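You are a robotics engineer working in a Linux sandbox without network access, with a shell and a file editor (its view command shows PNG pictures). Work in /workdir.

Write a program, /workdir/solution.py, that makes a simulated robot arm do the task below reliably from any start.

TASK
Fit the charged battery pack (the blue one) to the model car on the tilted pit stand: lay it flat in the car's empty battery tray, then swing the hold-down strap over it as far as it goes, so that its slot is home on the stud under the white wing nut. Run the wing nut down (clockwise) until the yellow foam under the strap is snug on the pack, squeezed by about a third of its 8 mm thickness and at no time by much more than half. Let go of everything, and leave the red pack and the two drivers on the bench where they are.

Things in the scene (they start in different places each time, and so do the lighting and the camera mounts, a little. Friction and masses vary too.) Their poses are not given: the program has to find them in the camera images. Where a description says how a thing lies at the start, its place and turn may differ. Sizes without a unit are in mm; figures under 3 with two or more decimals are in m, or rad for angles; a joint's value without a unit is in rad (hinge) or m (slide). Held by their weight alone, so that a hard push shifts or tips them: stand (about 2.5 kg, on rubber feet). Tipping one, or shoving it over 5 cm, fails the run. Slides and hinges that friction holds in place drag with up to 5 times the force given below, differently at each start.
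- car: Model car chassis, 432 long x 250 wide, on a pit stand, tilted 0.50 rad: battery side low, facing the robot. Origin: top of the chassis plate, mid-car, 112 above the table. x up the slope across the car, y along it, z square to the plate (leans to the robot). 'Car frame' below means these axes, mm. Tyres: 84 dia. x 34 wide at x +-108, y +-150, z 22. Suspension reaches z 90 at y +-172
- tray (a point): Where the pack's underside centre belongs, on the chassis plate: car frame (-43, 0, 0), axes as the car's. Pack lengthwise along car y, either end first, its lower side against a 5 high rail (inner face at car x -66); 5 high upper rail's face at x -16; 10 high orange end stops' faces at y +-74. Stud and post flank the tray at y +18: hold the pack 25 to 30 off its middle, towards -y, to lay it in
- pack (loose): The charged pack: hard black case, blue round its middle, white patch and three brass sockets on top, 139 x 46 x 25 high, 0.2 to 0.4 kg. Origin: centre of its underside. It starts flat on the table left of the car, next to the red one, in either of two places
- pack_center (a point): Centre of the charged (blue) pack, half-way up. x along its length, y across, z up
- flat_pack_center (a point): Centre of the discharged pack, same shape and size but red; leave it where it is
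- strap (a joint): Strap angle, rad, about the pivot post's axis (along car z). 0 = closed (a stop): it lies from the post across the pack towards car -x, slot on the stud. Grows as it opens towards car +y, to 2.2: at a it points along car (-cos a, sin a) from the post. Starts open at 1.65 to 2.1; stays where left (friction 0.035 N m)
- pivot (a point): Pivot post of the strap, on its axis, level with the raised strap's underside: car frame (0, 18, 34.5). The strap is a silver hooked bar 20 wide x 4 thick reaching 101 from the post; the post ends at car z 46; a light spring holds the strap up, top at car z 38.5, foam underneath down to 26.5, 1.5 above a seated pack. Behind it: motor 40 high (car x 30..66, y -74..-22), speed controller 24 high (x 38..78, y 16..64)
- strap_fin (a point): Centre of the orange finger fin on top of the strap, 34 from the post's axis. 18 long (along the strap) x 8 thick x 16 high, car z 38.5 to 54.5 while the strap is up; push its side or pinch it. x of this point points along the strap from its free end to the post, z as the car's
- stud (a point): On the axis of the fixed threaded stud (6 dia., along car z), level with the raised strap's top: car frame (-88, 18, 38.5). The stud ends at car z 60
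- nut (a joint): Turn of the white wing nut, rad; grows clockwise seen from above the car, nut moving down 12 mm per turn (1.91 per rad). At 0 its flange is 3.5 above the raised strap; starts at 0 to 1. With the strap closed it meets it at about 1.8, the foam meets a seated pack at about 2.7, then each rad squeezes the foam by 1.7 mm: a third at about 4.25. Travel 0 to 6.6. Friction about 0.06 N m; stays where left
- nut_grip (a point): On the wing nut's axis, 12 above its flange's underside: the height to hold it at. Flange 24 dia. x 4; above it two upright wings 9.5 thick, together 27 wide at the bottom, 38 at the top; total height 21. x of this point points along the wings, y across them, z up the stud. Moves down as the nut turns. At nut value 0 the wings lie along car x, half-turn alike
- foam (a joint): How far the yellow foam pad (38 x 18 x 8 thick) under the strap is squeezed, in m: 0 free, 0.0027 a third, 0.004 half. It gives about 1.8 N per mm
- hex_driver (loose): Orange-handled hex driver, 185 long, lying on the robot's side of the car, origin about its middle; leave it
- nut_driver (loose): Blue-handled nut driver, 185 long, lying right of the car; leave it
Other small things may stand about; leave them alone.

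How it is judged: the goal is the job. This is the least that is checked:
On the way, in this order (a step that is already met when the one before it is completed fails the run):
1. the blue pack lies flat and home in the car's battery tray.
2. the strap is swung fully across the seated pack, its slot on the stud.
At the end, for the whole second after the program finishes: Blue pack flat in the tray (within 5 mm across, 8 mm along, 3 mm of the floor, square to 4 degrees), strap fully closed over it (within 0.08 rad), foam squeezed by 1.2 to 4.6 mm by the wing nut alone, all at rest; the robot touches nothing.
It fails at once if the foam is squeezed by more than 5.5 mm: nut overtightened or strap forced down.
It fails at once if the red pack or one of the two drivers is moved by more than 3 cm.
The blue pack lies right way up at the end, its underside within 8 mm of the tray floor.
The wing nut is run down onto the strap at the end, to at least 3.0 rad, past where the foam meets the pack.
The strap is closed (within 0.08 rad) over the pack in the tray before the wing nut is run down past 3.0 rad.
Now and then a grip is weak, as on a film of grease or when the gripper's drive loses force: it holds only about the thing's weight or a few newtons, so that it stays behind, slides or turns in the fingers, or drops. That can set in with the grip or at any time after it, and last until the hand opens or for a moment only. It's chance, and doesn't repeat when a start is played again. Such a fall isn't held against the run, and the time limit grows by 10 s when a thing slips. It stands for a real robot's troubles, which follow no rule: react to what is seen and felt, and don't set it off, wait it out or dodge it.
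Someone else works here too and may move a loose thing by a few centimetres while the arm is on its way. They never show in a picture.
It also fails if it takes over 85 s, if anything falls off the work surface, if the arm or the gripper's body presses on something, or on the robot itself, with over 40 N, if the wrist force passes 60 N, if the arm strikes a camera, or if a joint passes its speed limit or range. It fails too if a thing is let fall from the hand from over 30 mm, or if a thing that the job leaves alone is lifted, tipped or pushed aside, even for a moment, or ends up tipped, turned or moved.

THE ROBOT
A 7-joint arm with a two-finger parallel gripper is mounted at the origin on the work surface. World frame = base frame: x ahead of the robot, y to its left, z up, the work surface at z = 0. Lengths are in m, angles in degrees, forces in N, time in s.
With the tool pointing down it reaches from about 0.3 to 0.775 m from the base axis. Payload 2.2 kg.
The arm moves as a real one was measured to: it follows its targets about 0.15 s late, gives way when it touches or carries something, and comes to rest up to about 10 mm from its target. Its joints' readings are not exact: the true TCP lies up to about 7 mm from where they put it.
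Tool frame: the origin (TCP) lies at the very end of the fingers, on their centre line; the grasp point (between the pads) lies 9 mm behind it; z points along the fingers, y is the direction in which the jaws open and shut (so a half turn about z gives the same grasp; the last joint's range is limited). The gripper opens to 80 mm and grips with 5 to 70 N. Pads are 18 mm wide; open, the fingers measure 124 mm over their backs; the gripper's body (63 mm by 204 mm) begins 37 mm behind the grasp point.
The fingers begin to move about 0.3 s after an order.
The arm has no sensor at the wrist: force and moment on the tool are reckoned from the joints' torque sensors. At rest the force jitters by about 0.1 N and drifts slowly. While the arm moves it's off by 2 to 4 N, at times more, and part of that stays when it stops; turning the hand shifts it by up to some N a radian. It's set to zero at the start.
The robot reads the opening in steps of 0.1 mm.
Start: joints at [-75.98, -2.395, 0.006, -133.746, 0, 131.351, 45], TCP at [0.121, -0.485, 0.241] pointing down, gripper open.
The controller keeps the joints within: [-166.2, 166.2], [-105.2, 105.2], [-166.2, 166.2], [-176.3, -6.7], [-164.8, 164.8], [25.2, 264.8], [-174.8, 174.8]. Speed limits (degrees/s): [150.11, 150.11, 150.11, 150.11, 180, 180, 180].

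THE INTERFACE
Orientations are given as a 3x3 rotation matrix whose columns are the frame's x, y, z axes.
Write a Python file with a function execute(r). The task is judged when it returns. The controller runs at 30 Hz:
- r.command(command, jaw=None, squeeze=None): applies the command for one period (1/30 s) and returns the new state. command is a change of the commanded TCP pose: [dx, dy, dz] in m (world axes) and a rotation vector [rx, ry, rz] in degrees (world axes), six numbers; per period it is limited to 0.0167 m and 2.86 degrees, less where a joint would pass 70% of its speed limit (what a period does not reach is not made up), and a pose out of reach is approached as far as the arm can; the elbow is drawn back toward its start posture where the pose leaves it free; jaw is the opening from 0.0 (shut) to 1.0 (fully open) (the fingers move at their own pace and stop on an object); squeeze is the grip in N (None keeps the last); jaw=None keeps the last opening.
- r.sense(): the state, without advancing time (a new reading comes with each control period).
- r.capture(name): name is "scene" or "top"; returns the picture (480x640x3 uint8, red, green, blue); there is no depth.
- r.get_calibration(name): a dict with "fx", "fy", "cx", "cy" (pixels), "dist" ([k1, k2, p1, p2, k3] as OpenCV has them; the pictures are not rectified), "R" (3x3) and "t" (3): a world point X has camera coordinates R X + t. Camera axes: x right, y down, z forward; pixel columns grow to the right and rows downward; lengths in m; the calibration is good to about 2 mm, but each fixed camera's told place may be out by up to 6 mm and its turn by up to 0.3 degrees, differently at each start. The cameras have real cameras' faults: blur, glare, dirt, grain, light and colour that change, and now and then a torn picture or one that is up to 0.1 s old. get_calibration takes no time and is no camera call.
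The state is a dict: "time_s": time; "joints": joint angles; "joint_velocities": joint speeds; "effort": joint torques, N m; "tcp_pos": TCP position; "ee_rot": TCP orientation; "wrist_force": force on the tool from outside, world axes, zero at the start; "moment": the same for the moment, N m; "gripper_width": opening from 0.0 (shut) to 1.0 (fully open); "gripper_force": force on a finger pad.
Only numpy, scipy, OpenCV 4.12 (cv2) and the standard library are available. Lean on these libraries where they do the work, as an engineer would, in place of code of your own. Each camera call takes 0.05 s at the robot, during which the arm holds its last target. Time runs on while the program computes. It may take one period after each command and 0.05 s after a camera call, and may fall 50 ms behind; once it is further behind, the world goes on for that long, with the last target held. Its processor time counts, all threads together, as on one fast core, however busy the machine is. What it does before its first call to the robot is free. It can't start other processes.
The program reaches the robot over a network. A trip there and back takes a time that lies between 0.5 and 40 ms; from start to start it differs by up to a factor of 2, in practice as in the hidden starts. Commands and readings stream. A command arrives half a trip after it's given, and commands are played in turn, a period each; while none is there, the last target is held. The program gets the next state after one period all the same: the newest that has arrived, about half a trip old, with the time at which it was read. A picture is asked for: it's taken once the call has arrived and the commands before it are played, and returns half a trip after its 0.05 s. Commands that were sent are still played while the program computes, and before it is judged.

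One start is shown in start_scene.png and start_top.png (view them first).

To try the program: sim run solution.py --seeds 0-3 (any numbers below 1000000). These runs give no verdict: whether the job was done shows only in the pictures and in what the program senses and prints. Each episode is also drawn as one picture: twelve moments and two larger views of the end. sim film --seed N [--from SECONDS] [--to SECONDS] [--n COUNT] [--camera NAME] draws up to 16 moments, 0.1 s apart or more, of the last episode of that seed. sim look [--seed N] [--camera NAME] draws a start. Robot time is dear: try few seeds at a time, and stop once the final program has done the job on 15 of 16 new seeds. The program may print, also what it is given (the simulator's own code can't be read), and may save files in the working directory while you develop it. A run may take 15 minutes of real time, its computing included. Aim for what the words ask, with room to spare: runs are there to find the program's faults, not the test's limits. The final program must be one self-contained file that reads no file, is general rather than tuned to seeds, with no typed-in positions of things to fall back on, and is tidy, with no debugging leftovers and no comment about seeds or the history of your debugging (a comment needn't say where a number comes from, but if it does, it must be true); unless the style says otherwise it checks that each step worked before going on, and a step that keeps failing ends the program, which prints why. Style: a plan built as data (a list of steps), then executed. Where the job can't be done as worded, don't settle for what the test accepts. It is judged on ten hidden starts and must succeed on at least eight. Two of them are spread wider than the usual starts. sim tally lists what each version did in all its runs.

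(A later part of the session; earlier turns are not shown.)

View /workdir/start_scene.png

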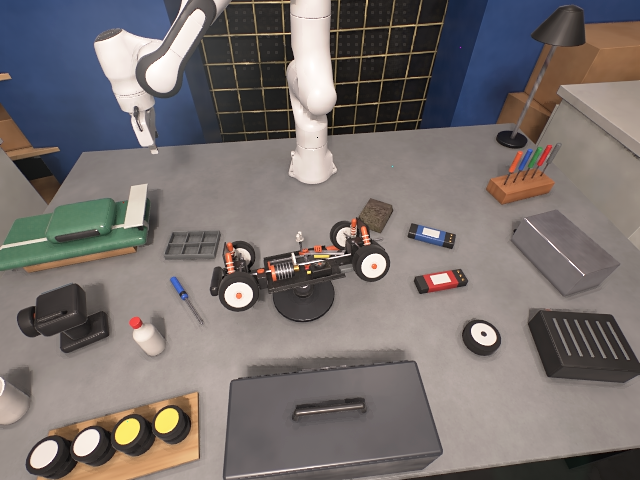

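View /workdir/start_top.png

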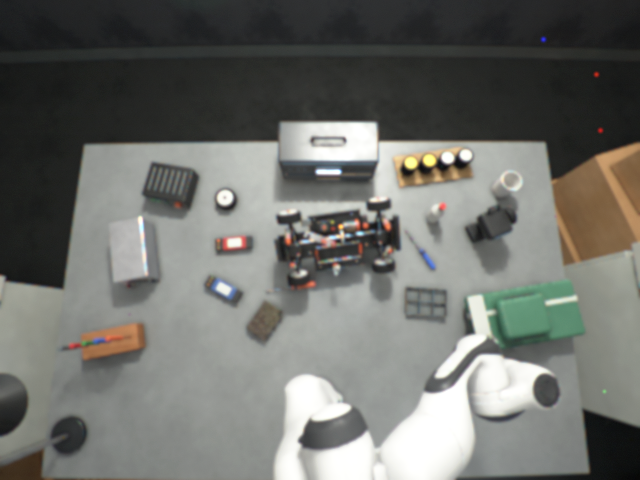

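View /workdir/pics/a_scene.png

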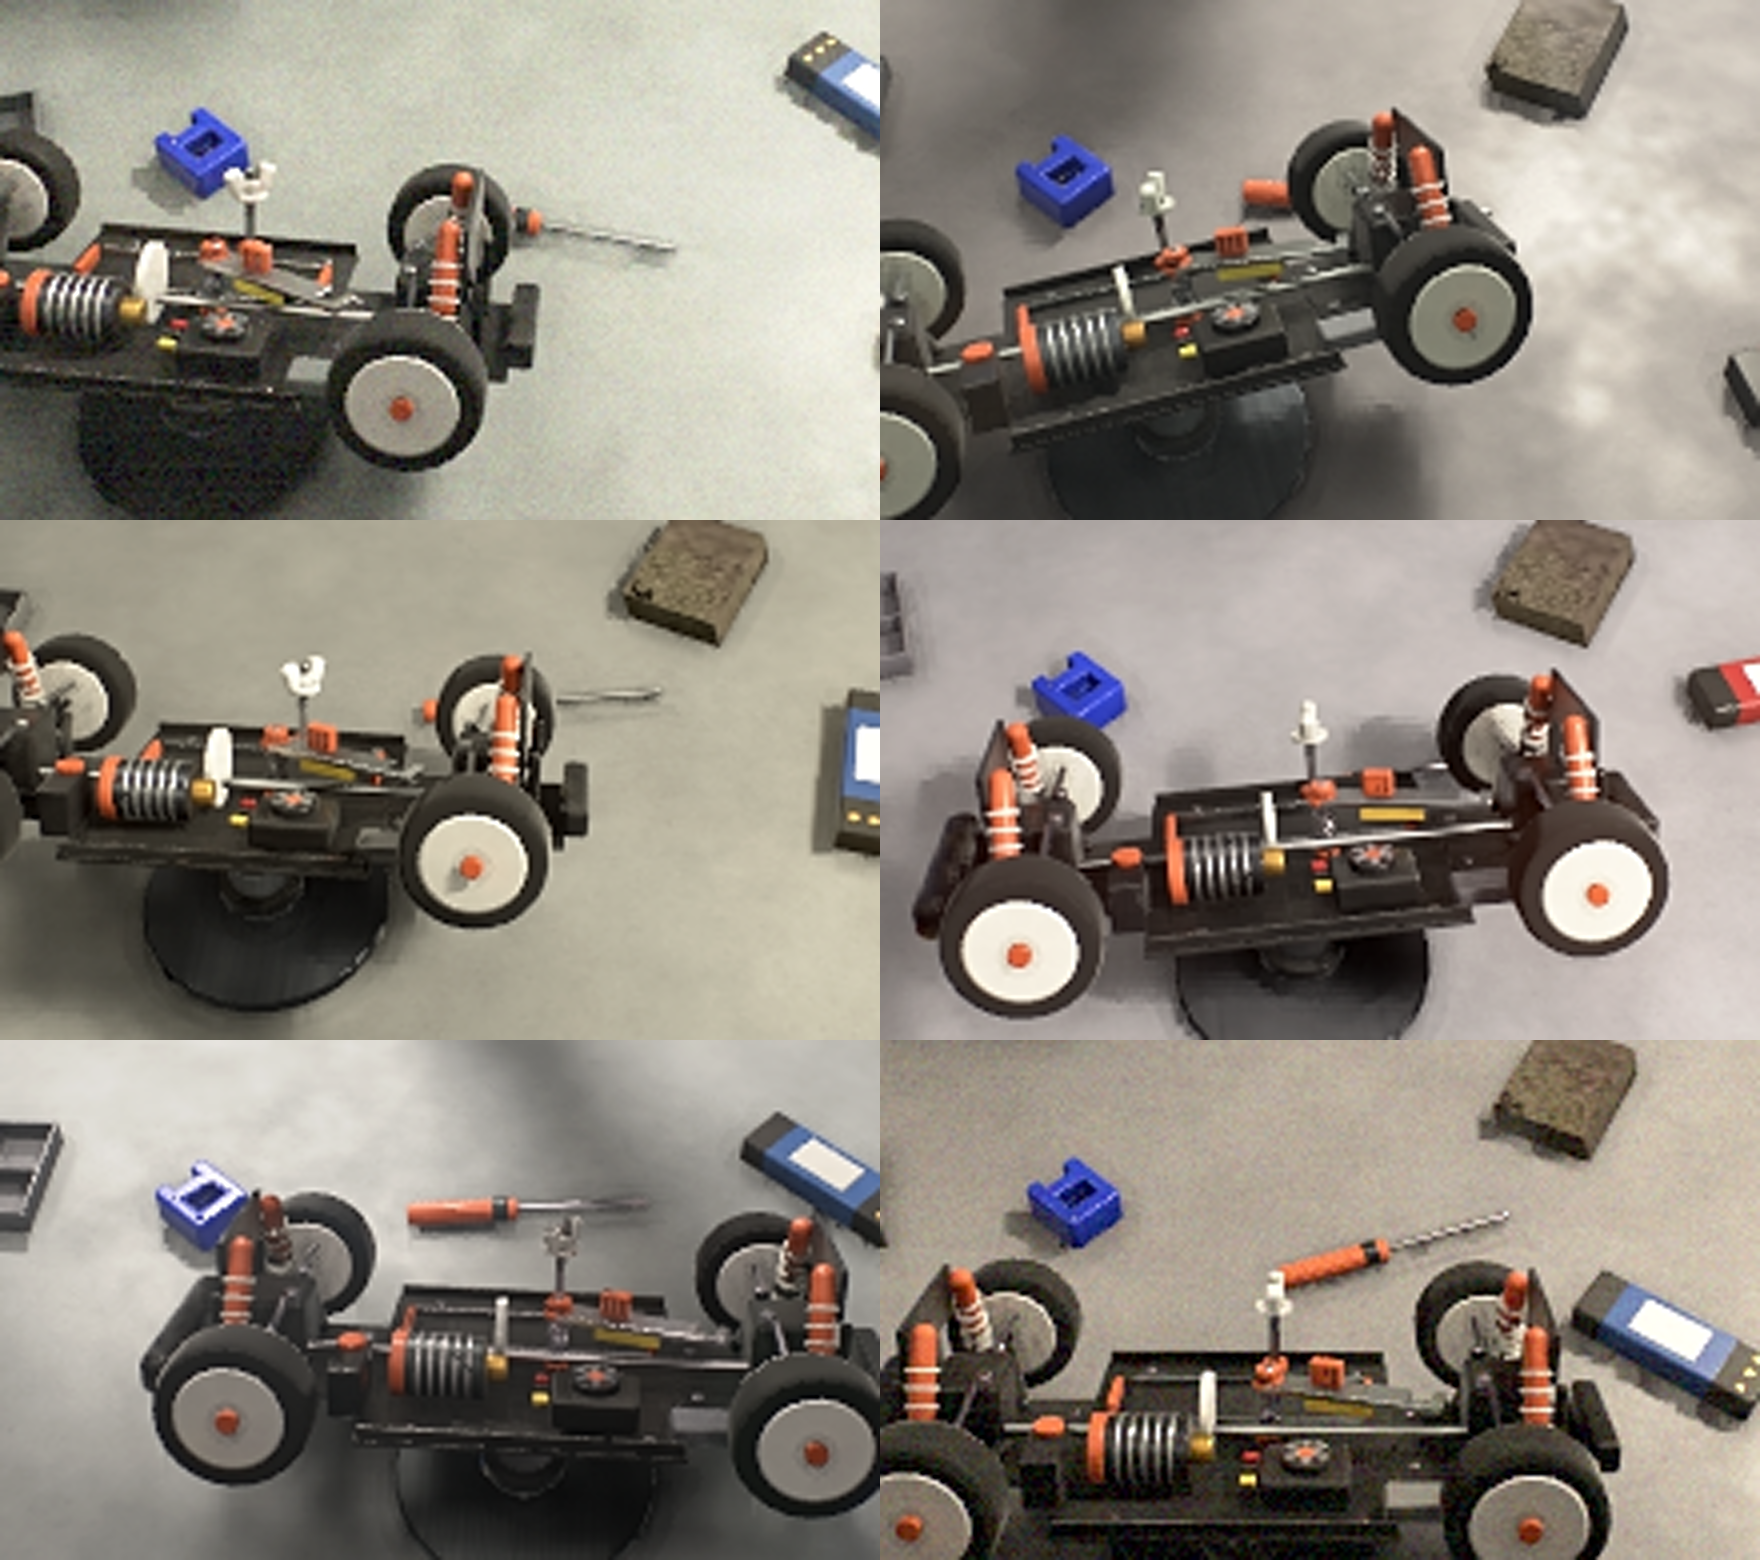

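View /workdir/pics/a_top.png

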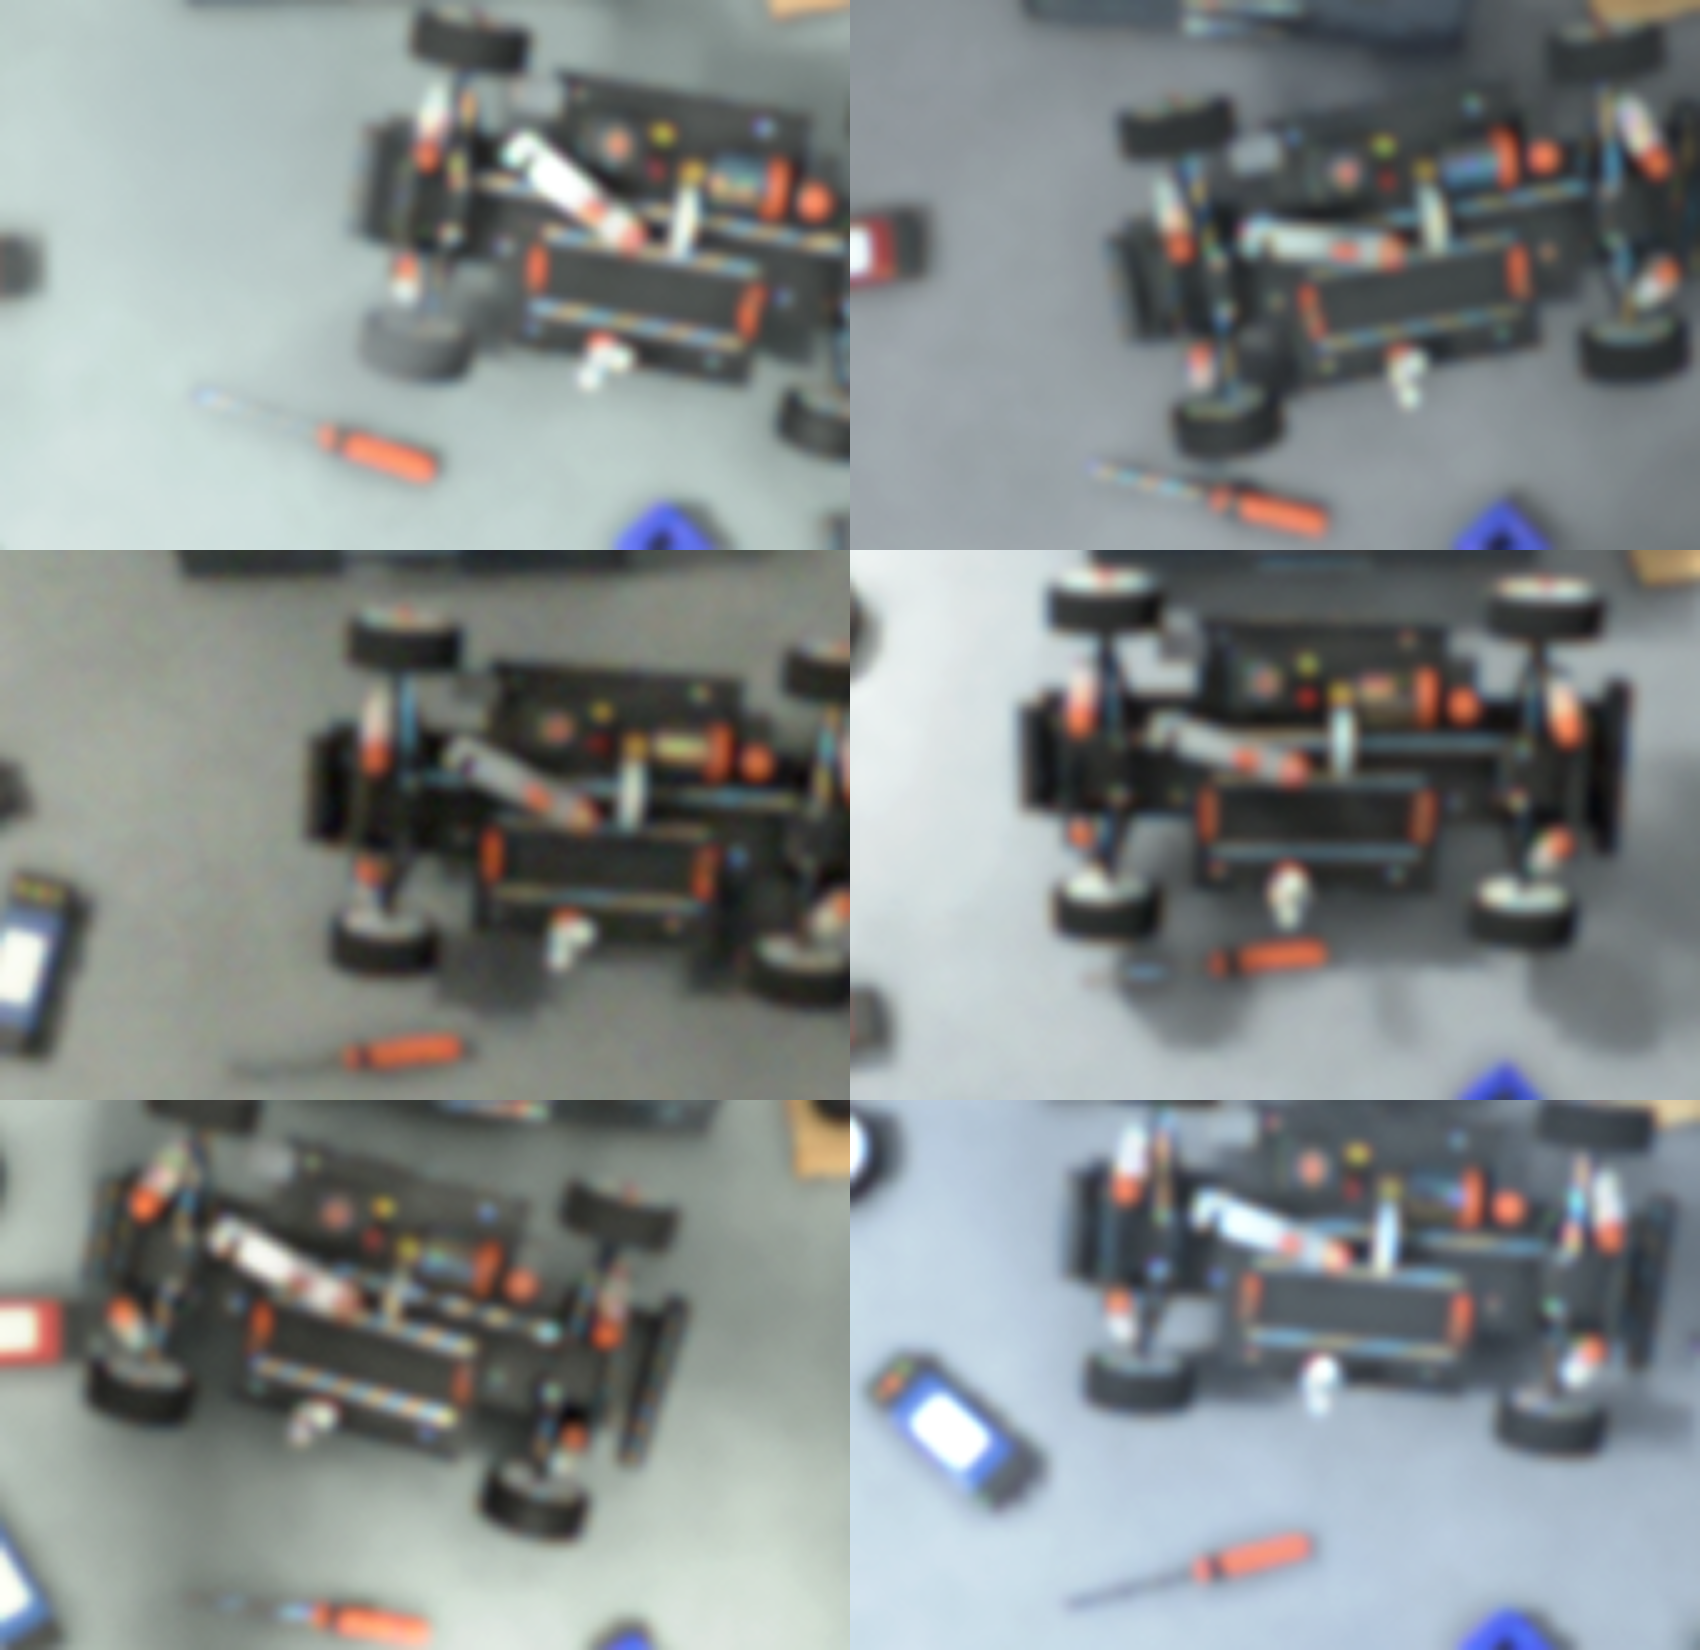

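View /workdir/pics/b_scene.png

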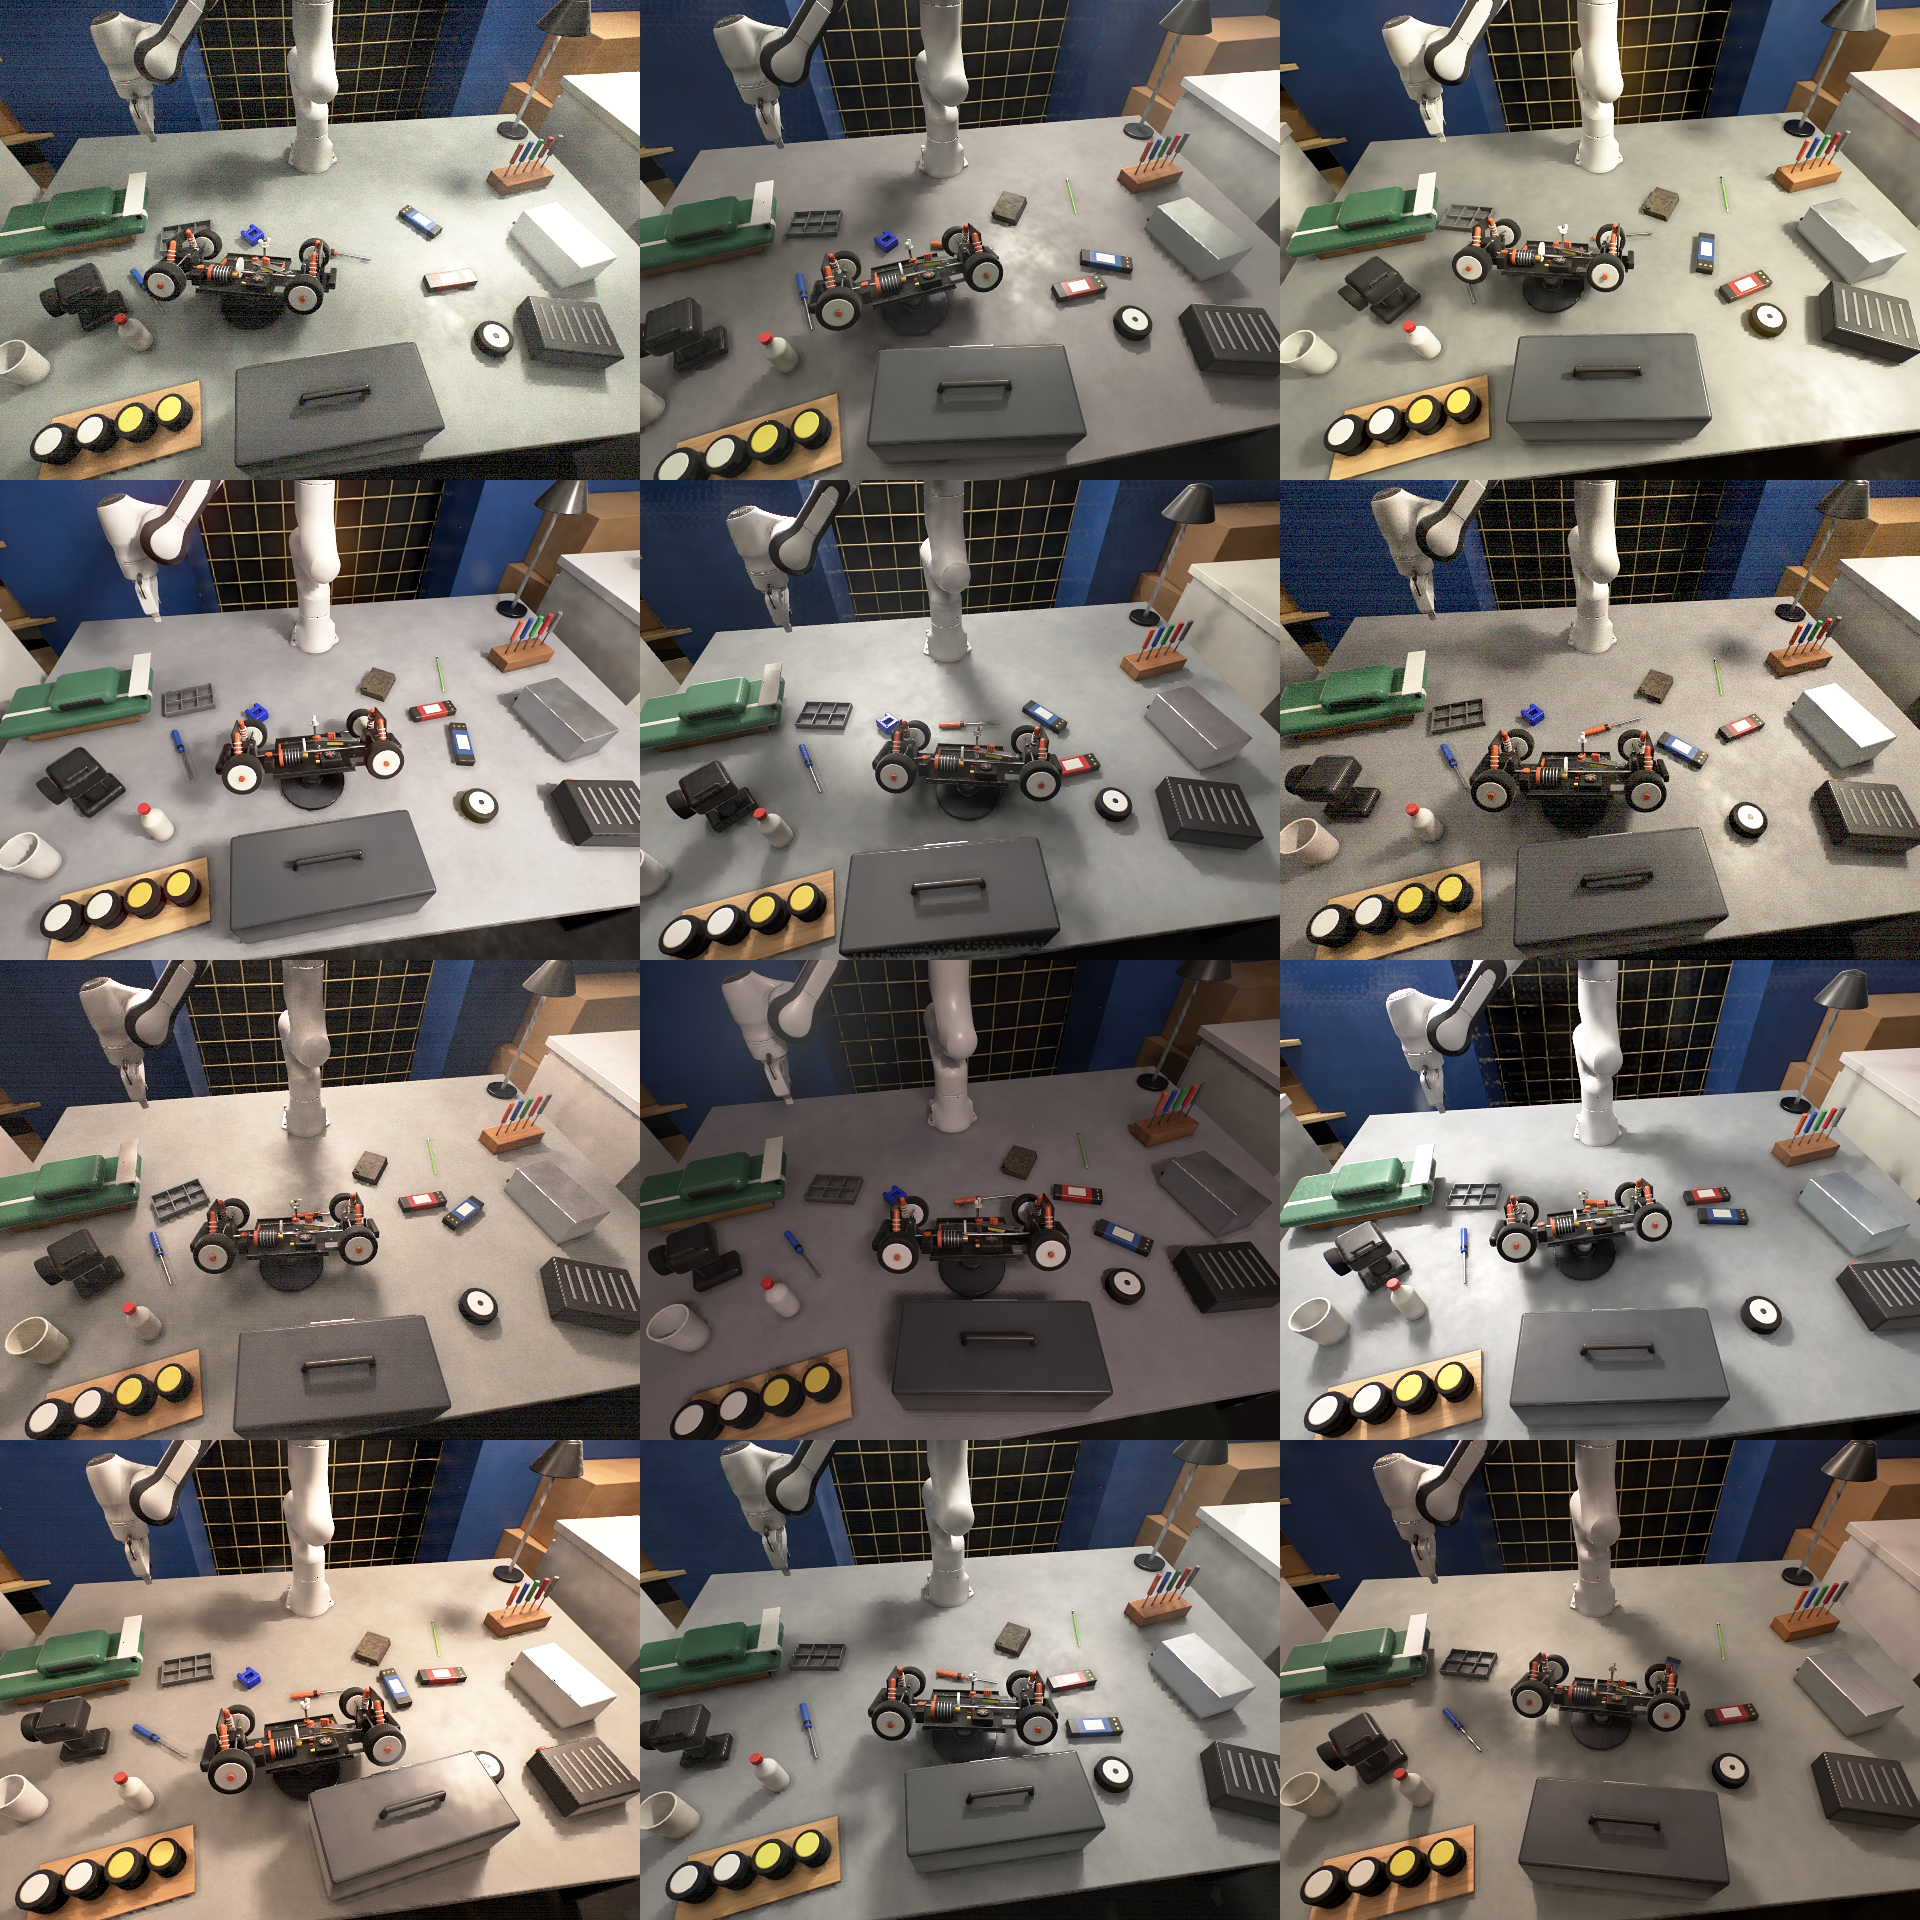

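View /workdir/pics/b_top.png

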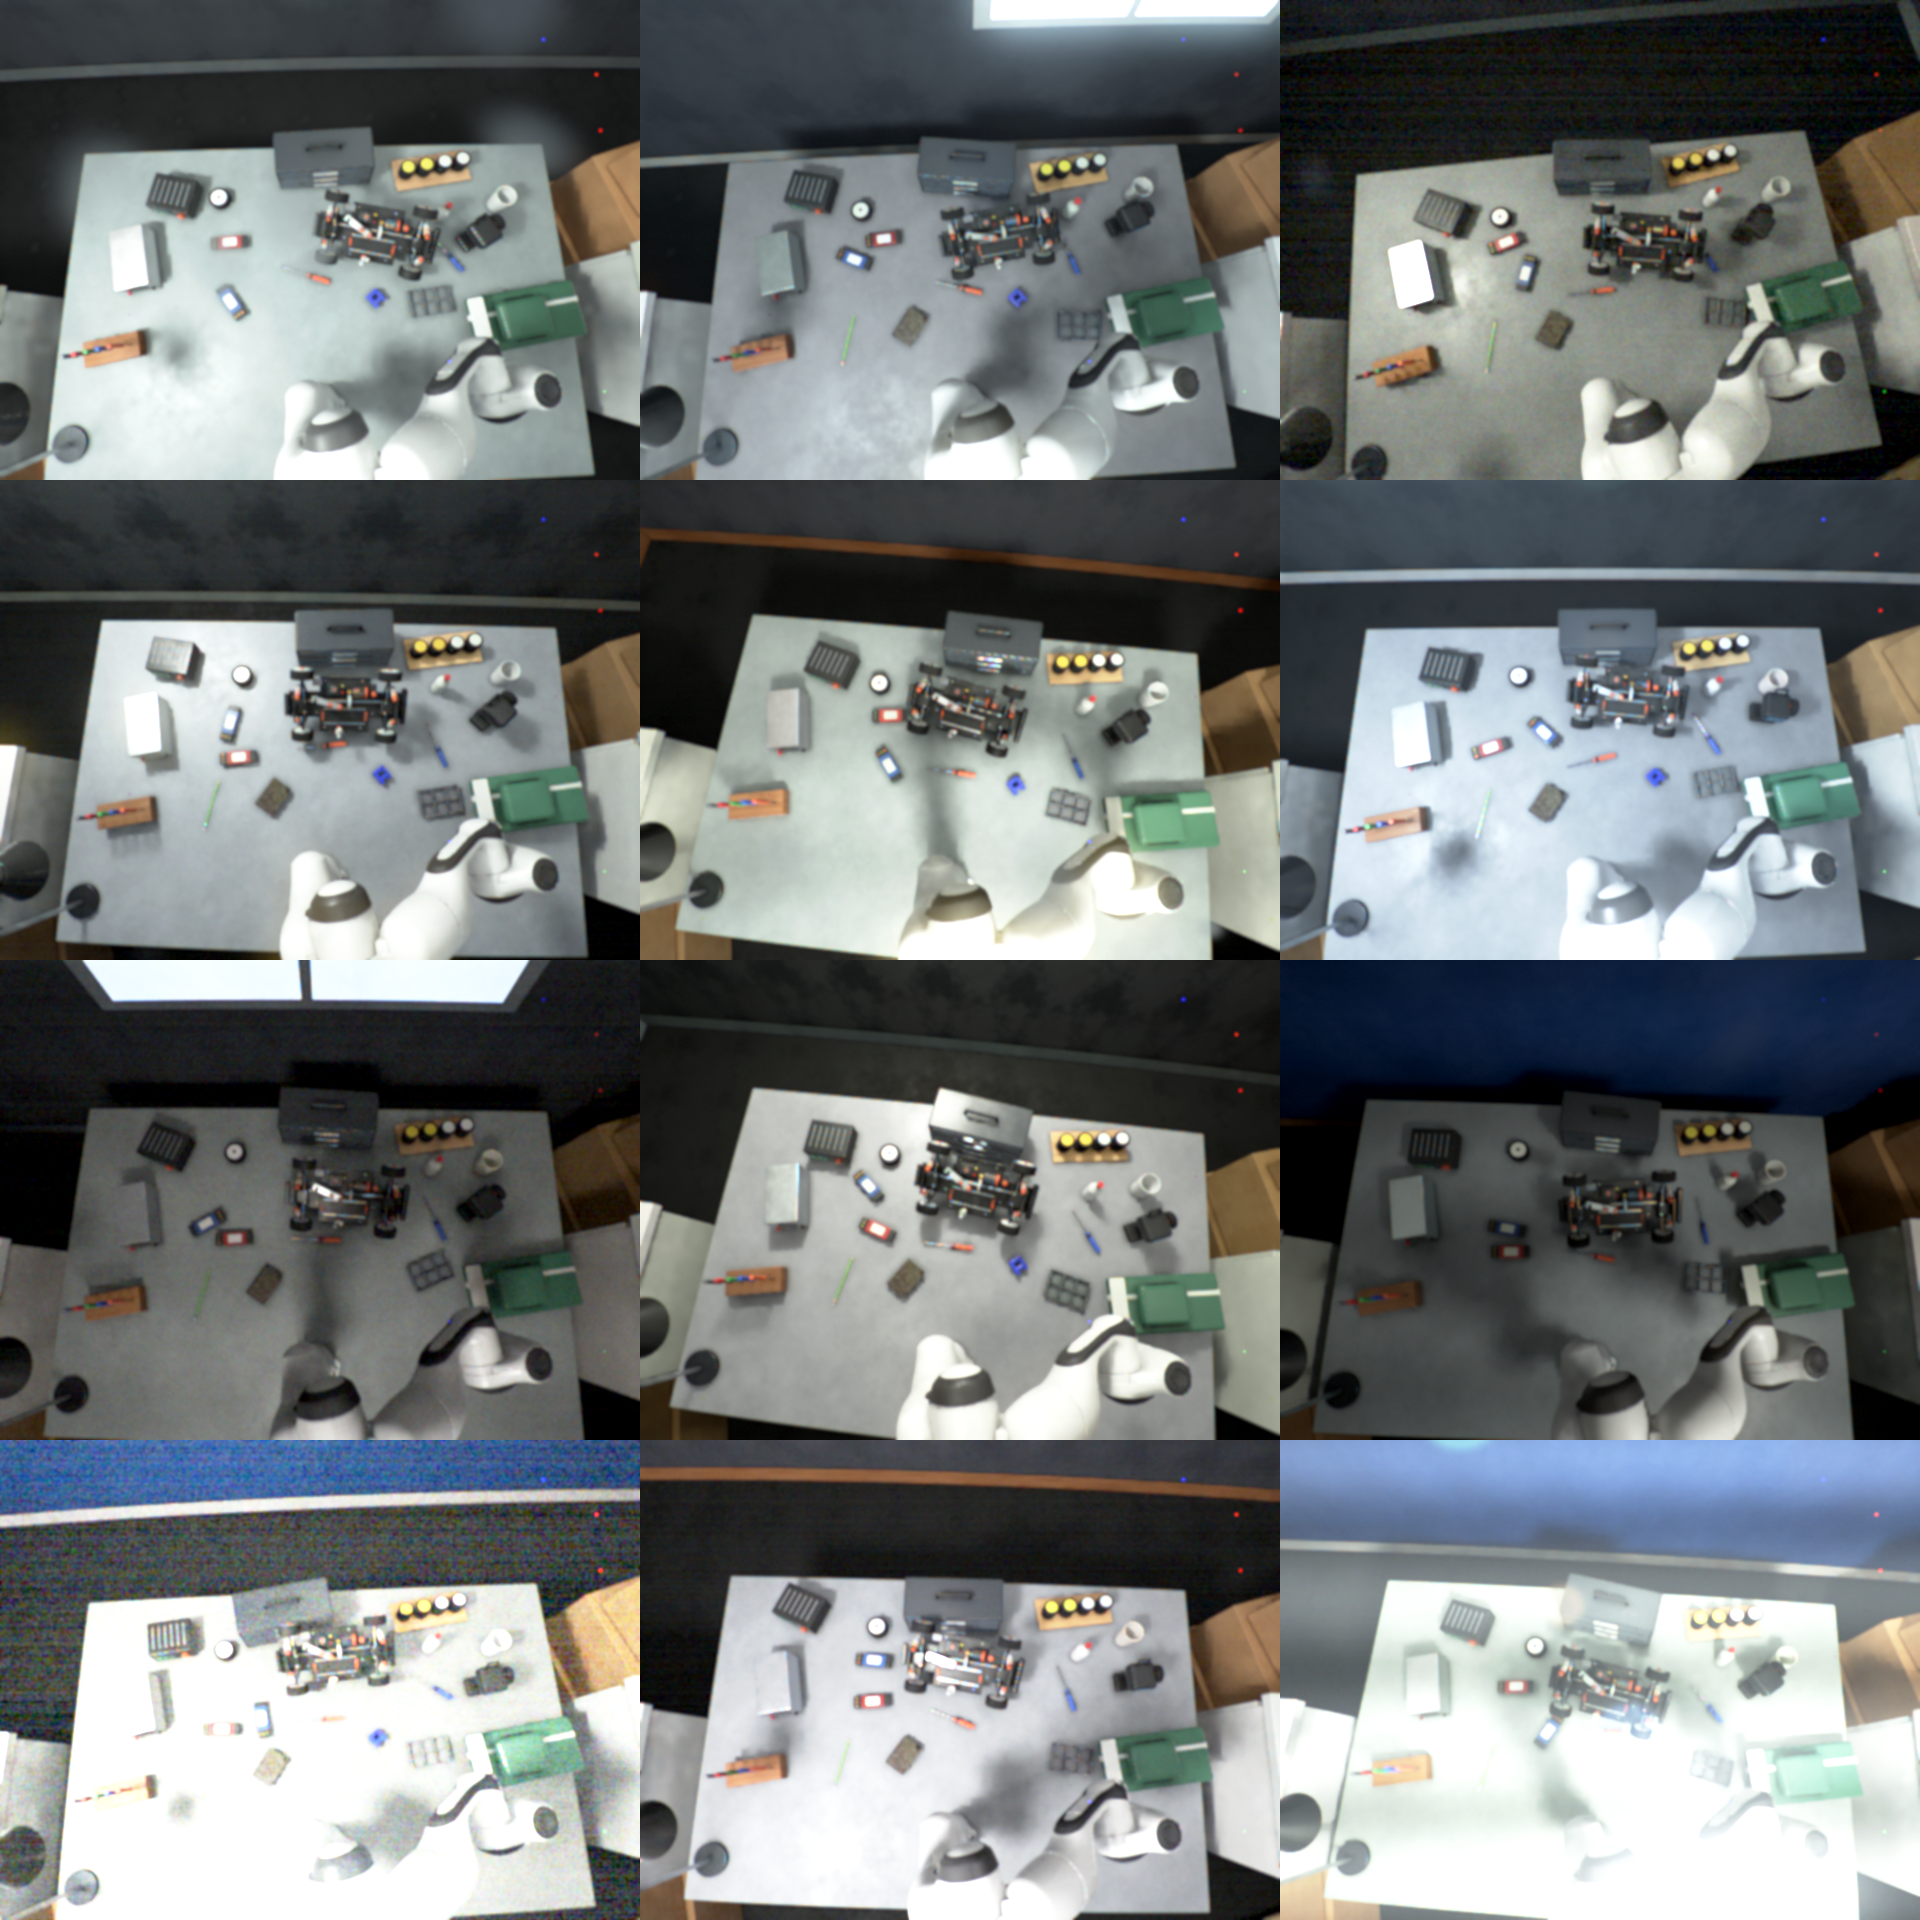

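```bash
cd /workdir; cat >> util.py <<'E'
from scipy.spatial.transform import Rotation as Ro
from scipy.ndimage import map_coordinates as mc
from scipy.optimize import minimize, least_squares
def carR(yaw): return Ro.from_euler('ZY',[yaw,-.5]).as_matrix()
def c2w(p,X): return np.asarray(X)*1e-3@carR(p[2]).T+[p[0],p[1],.112]
def samp(im,uv): return mc(im,[uv[...,1],uv[...,0]],order=1,mode='nearest')
E
cat > v1.py <<'E'
from util import *
a=np.linspace(0,2*np.pi,16,endpoint=False)
def ring(r,x=125): return np.vstack([np.c_[a*0+x,y+r*np.cos(a),22+r*np.sin(a)] for y in(-150,150)])
P={};T=[];T2=[]
for s in range(12):
    d=load(s); c=d['cal']['scene']; im=np.median(d['img']['scene'],0).astype(np.float32)
    g=np.log(cv2.GaussianBlur(im[...,2],(0,0),1)+10)
    best=(-9,)
    G=np.stack(np.meshgrid(np.arange(.4,.75,.005),np.arange(-.25,.25,.005),[0]),-1).reshape(-1,1,3)
    for yaw in np.arange(-.6,.6,.03):
        f=lambda X:samp(g,proj(c,c2w([0,0,yaw],X)+G)).mean(-1)
        sc=f(ring(22))-f(ring(37))
        i=sc.argmax()
        if sc[i]>best[0]: best=(sc[i],G[i,0,0],G[i,0,1],yaw)
    f=lambda p,X:samp(g,proj(c,c2w(p,X))).mean()
    p=minimize(lambda p:f(p,ring(34))-f(p,ring(28)),best[1:],method='Nelder-Mead',options=dict(initial_simplex=np.array(best[1:])+np.vstack([np.zeros(3),np.diag([.003,.003,.02])]),xatol=1e-5)).x
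    print(s,best,p);P[s]=p
    # rectified
    y,x=np.meshgrid(np.arange(230,-230,-.33),np.arange(140,-140,-.33))
    uv=proj(d['cal']['top'],c2w(p,np.stack([x,y,x*0+10],-1))).astype(np.float32)
    t=cv2.remap(np.median(d['img']['top'],0).astype(np.float32),uv,None,cv2.INTER_CUBIC)
    q=lambda x,y:(int((230-y)/.33),int((140-x)/.33))
    cv2.rectangle(t,q(-66,74),q(-16,-74),(0,255,0),2)
    T.append(cv2.resize(t,None,fx=.4,fy=.4,interpolation=cv2.INTER_AREA))
    y,z=np.meshgrid(np.arange(-230,230,.25),np.arange(130,-70,-.25))
    uv=proj(c,c2w(p,np.stack([y*0,y,z],-1))).astype(np.float32)
    T2.append(cv2.remap(im,uv,None,cv2.INTER_CUBIC))
pickle.dump(P,open('data/P.pkl','wb'))
save('pics/a.png',np.vstack([np.hstack(T[i:i+3]) for i in(0,3,6,9)]))
save('pics/b.png',np.vstack([T2[3],T2[6]]))
E
python3 v1.py
```

View /workdir/pics/a.png

View /workdir/pics/b.png

```text
0 (np.float32(1.1327431), np.float64(0.5700000000000002), np.float64(-0.20999999999999996), np.float64(-0.20999999999999963)) [ 0.56989377 -0.2124691  -0.21375209]
1 (np.float32(0.9433379), np.float64(0.5800000000000002), np.float64(-0.15499999999999992), np.float64(0.1500000000000007)) [ 0.58383169 -0.15325941  0.14399986]
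2 (np.float32(1.2166653), np.float64(0.5400000000000001), np.float64(-0.17499999999999993), np.float64(-0.1799999999999996)) [ 0.54392592 -0.17231661 -0.18422975]
3 (np.float32(1.3124824), np.float64(0.6000000000000002), np.float64(-0.07499999999999984), np.float64(5.551115123125783e-16)) [ 0.6030013  -0.07193208  0.00209938]
4 (np.float32(1.077086), np.float64(0.6050000000000002), np.float64(-0.004999999999999782), np.float64(-0.1799999999999996)) [ 0.6051127  -0.00420387 -0.18763155]
5 (np.float32(1.2875981), np.float64(0.6450000000000002), np.float64(-0.10999999999999988), np.float64(-0.11999999999999955)) [ 0.64529908 -0.11078732 -0.11009477]
6 (np.float32(1.0391345), np.float64(0.5800000000000002), np.float64(-0.10499999999999987), np.float64(-0.08999999999999952)) [ 0.58359931 -0.10665452 -0.07292683]
7 (np.float32(1.4104614), np.float64(0.6050000000000002), np.float64(-0.029999999999999805), np.float64(-0.14999999999999958)) [ 0.60719397 -0.02850975 -0.1367635 ]
8 (np.float32(1.1779227), np.float64(0.5400000000000001), np.float64(-0.08999999999999986), np.float64(0.06000000000000061)) [ 0.54452625 -0.09024391  0.07460745]
9 (np.float32(1.0621319), np.float64(0.6550000000000002), np.float64(-0.06999999999999984), np.float64(0.09000000000000064)) [ 0.65902425 -0.07066674  0.07835965]
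10 (np.float32(1.14201), np.float64(0.6000000000000002), np.float64(-0.019999999999999796), np.float64(-0.14999999999999958)) [ 0.6031846  -0.01739767 -0.16286346]
11 (np.float32(1.2098637), np.float64(0.5200000000000001), np.float64(-0.0249999999999998), np.float64(-0.20999999999999963)) [ 0.52316863 -0.02580318 -0.20821339]
```

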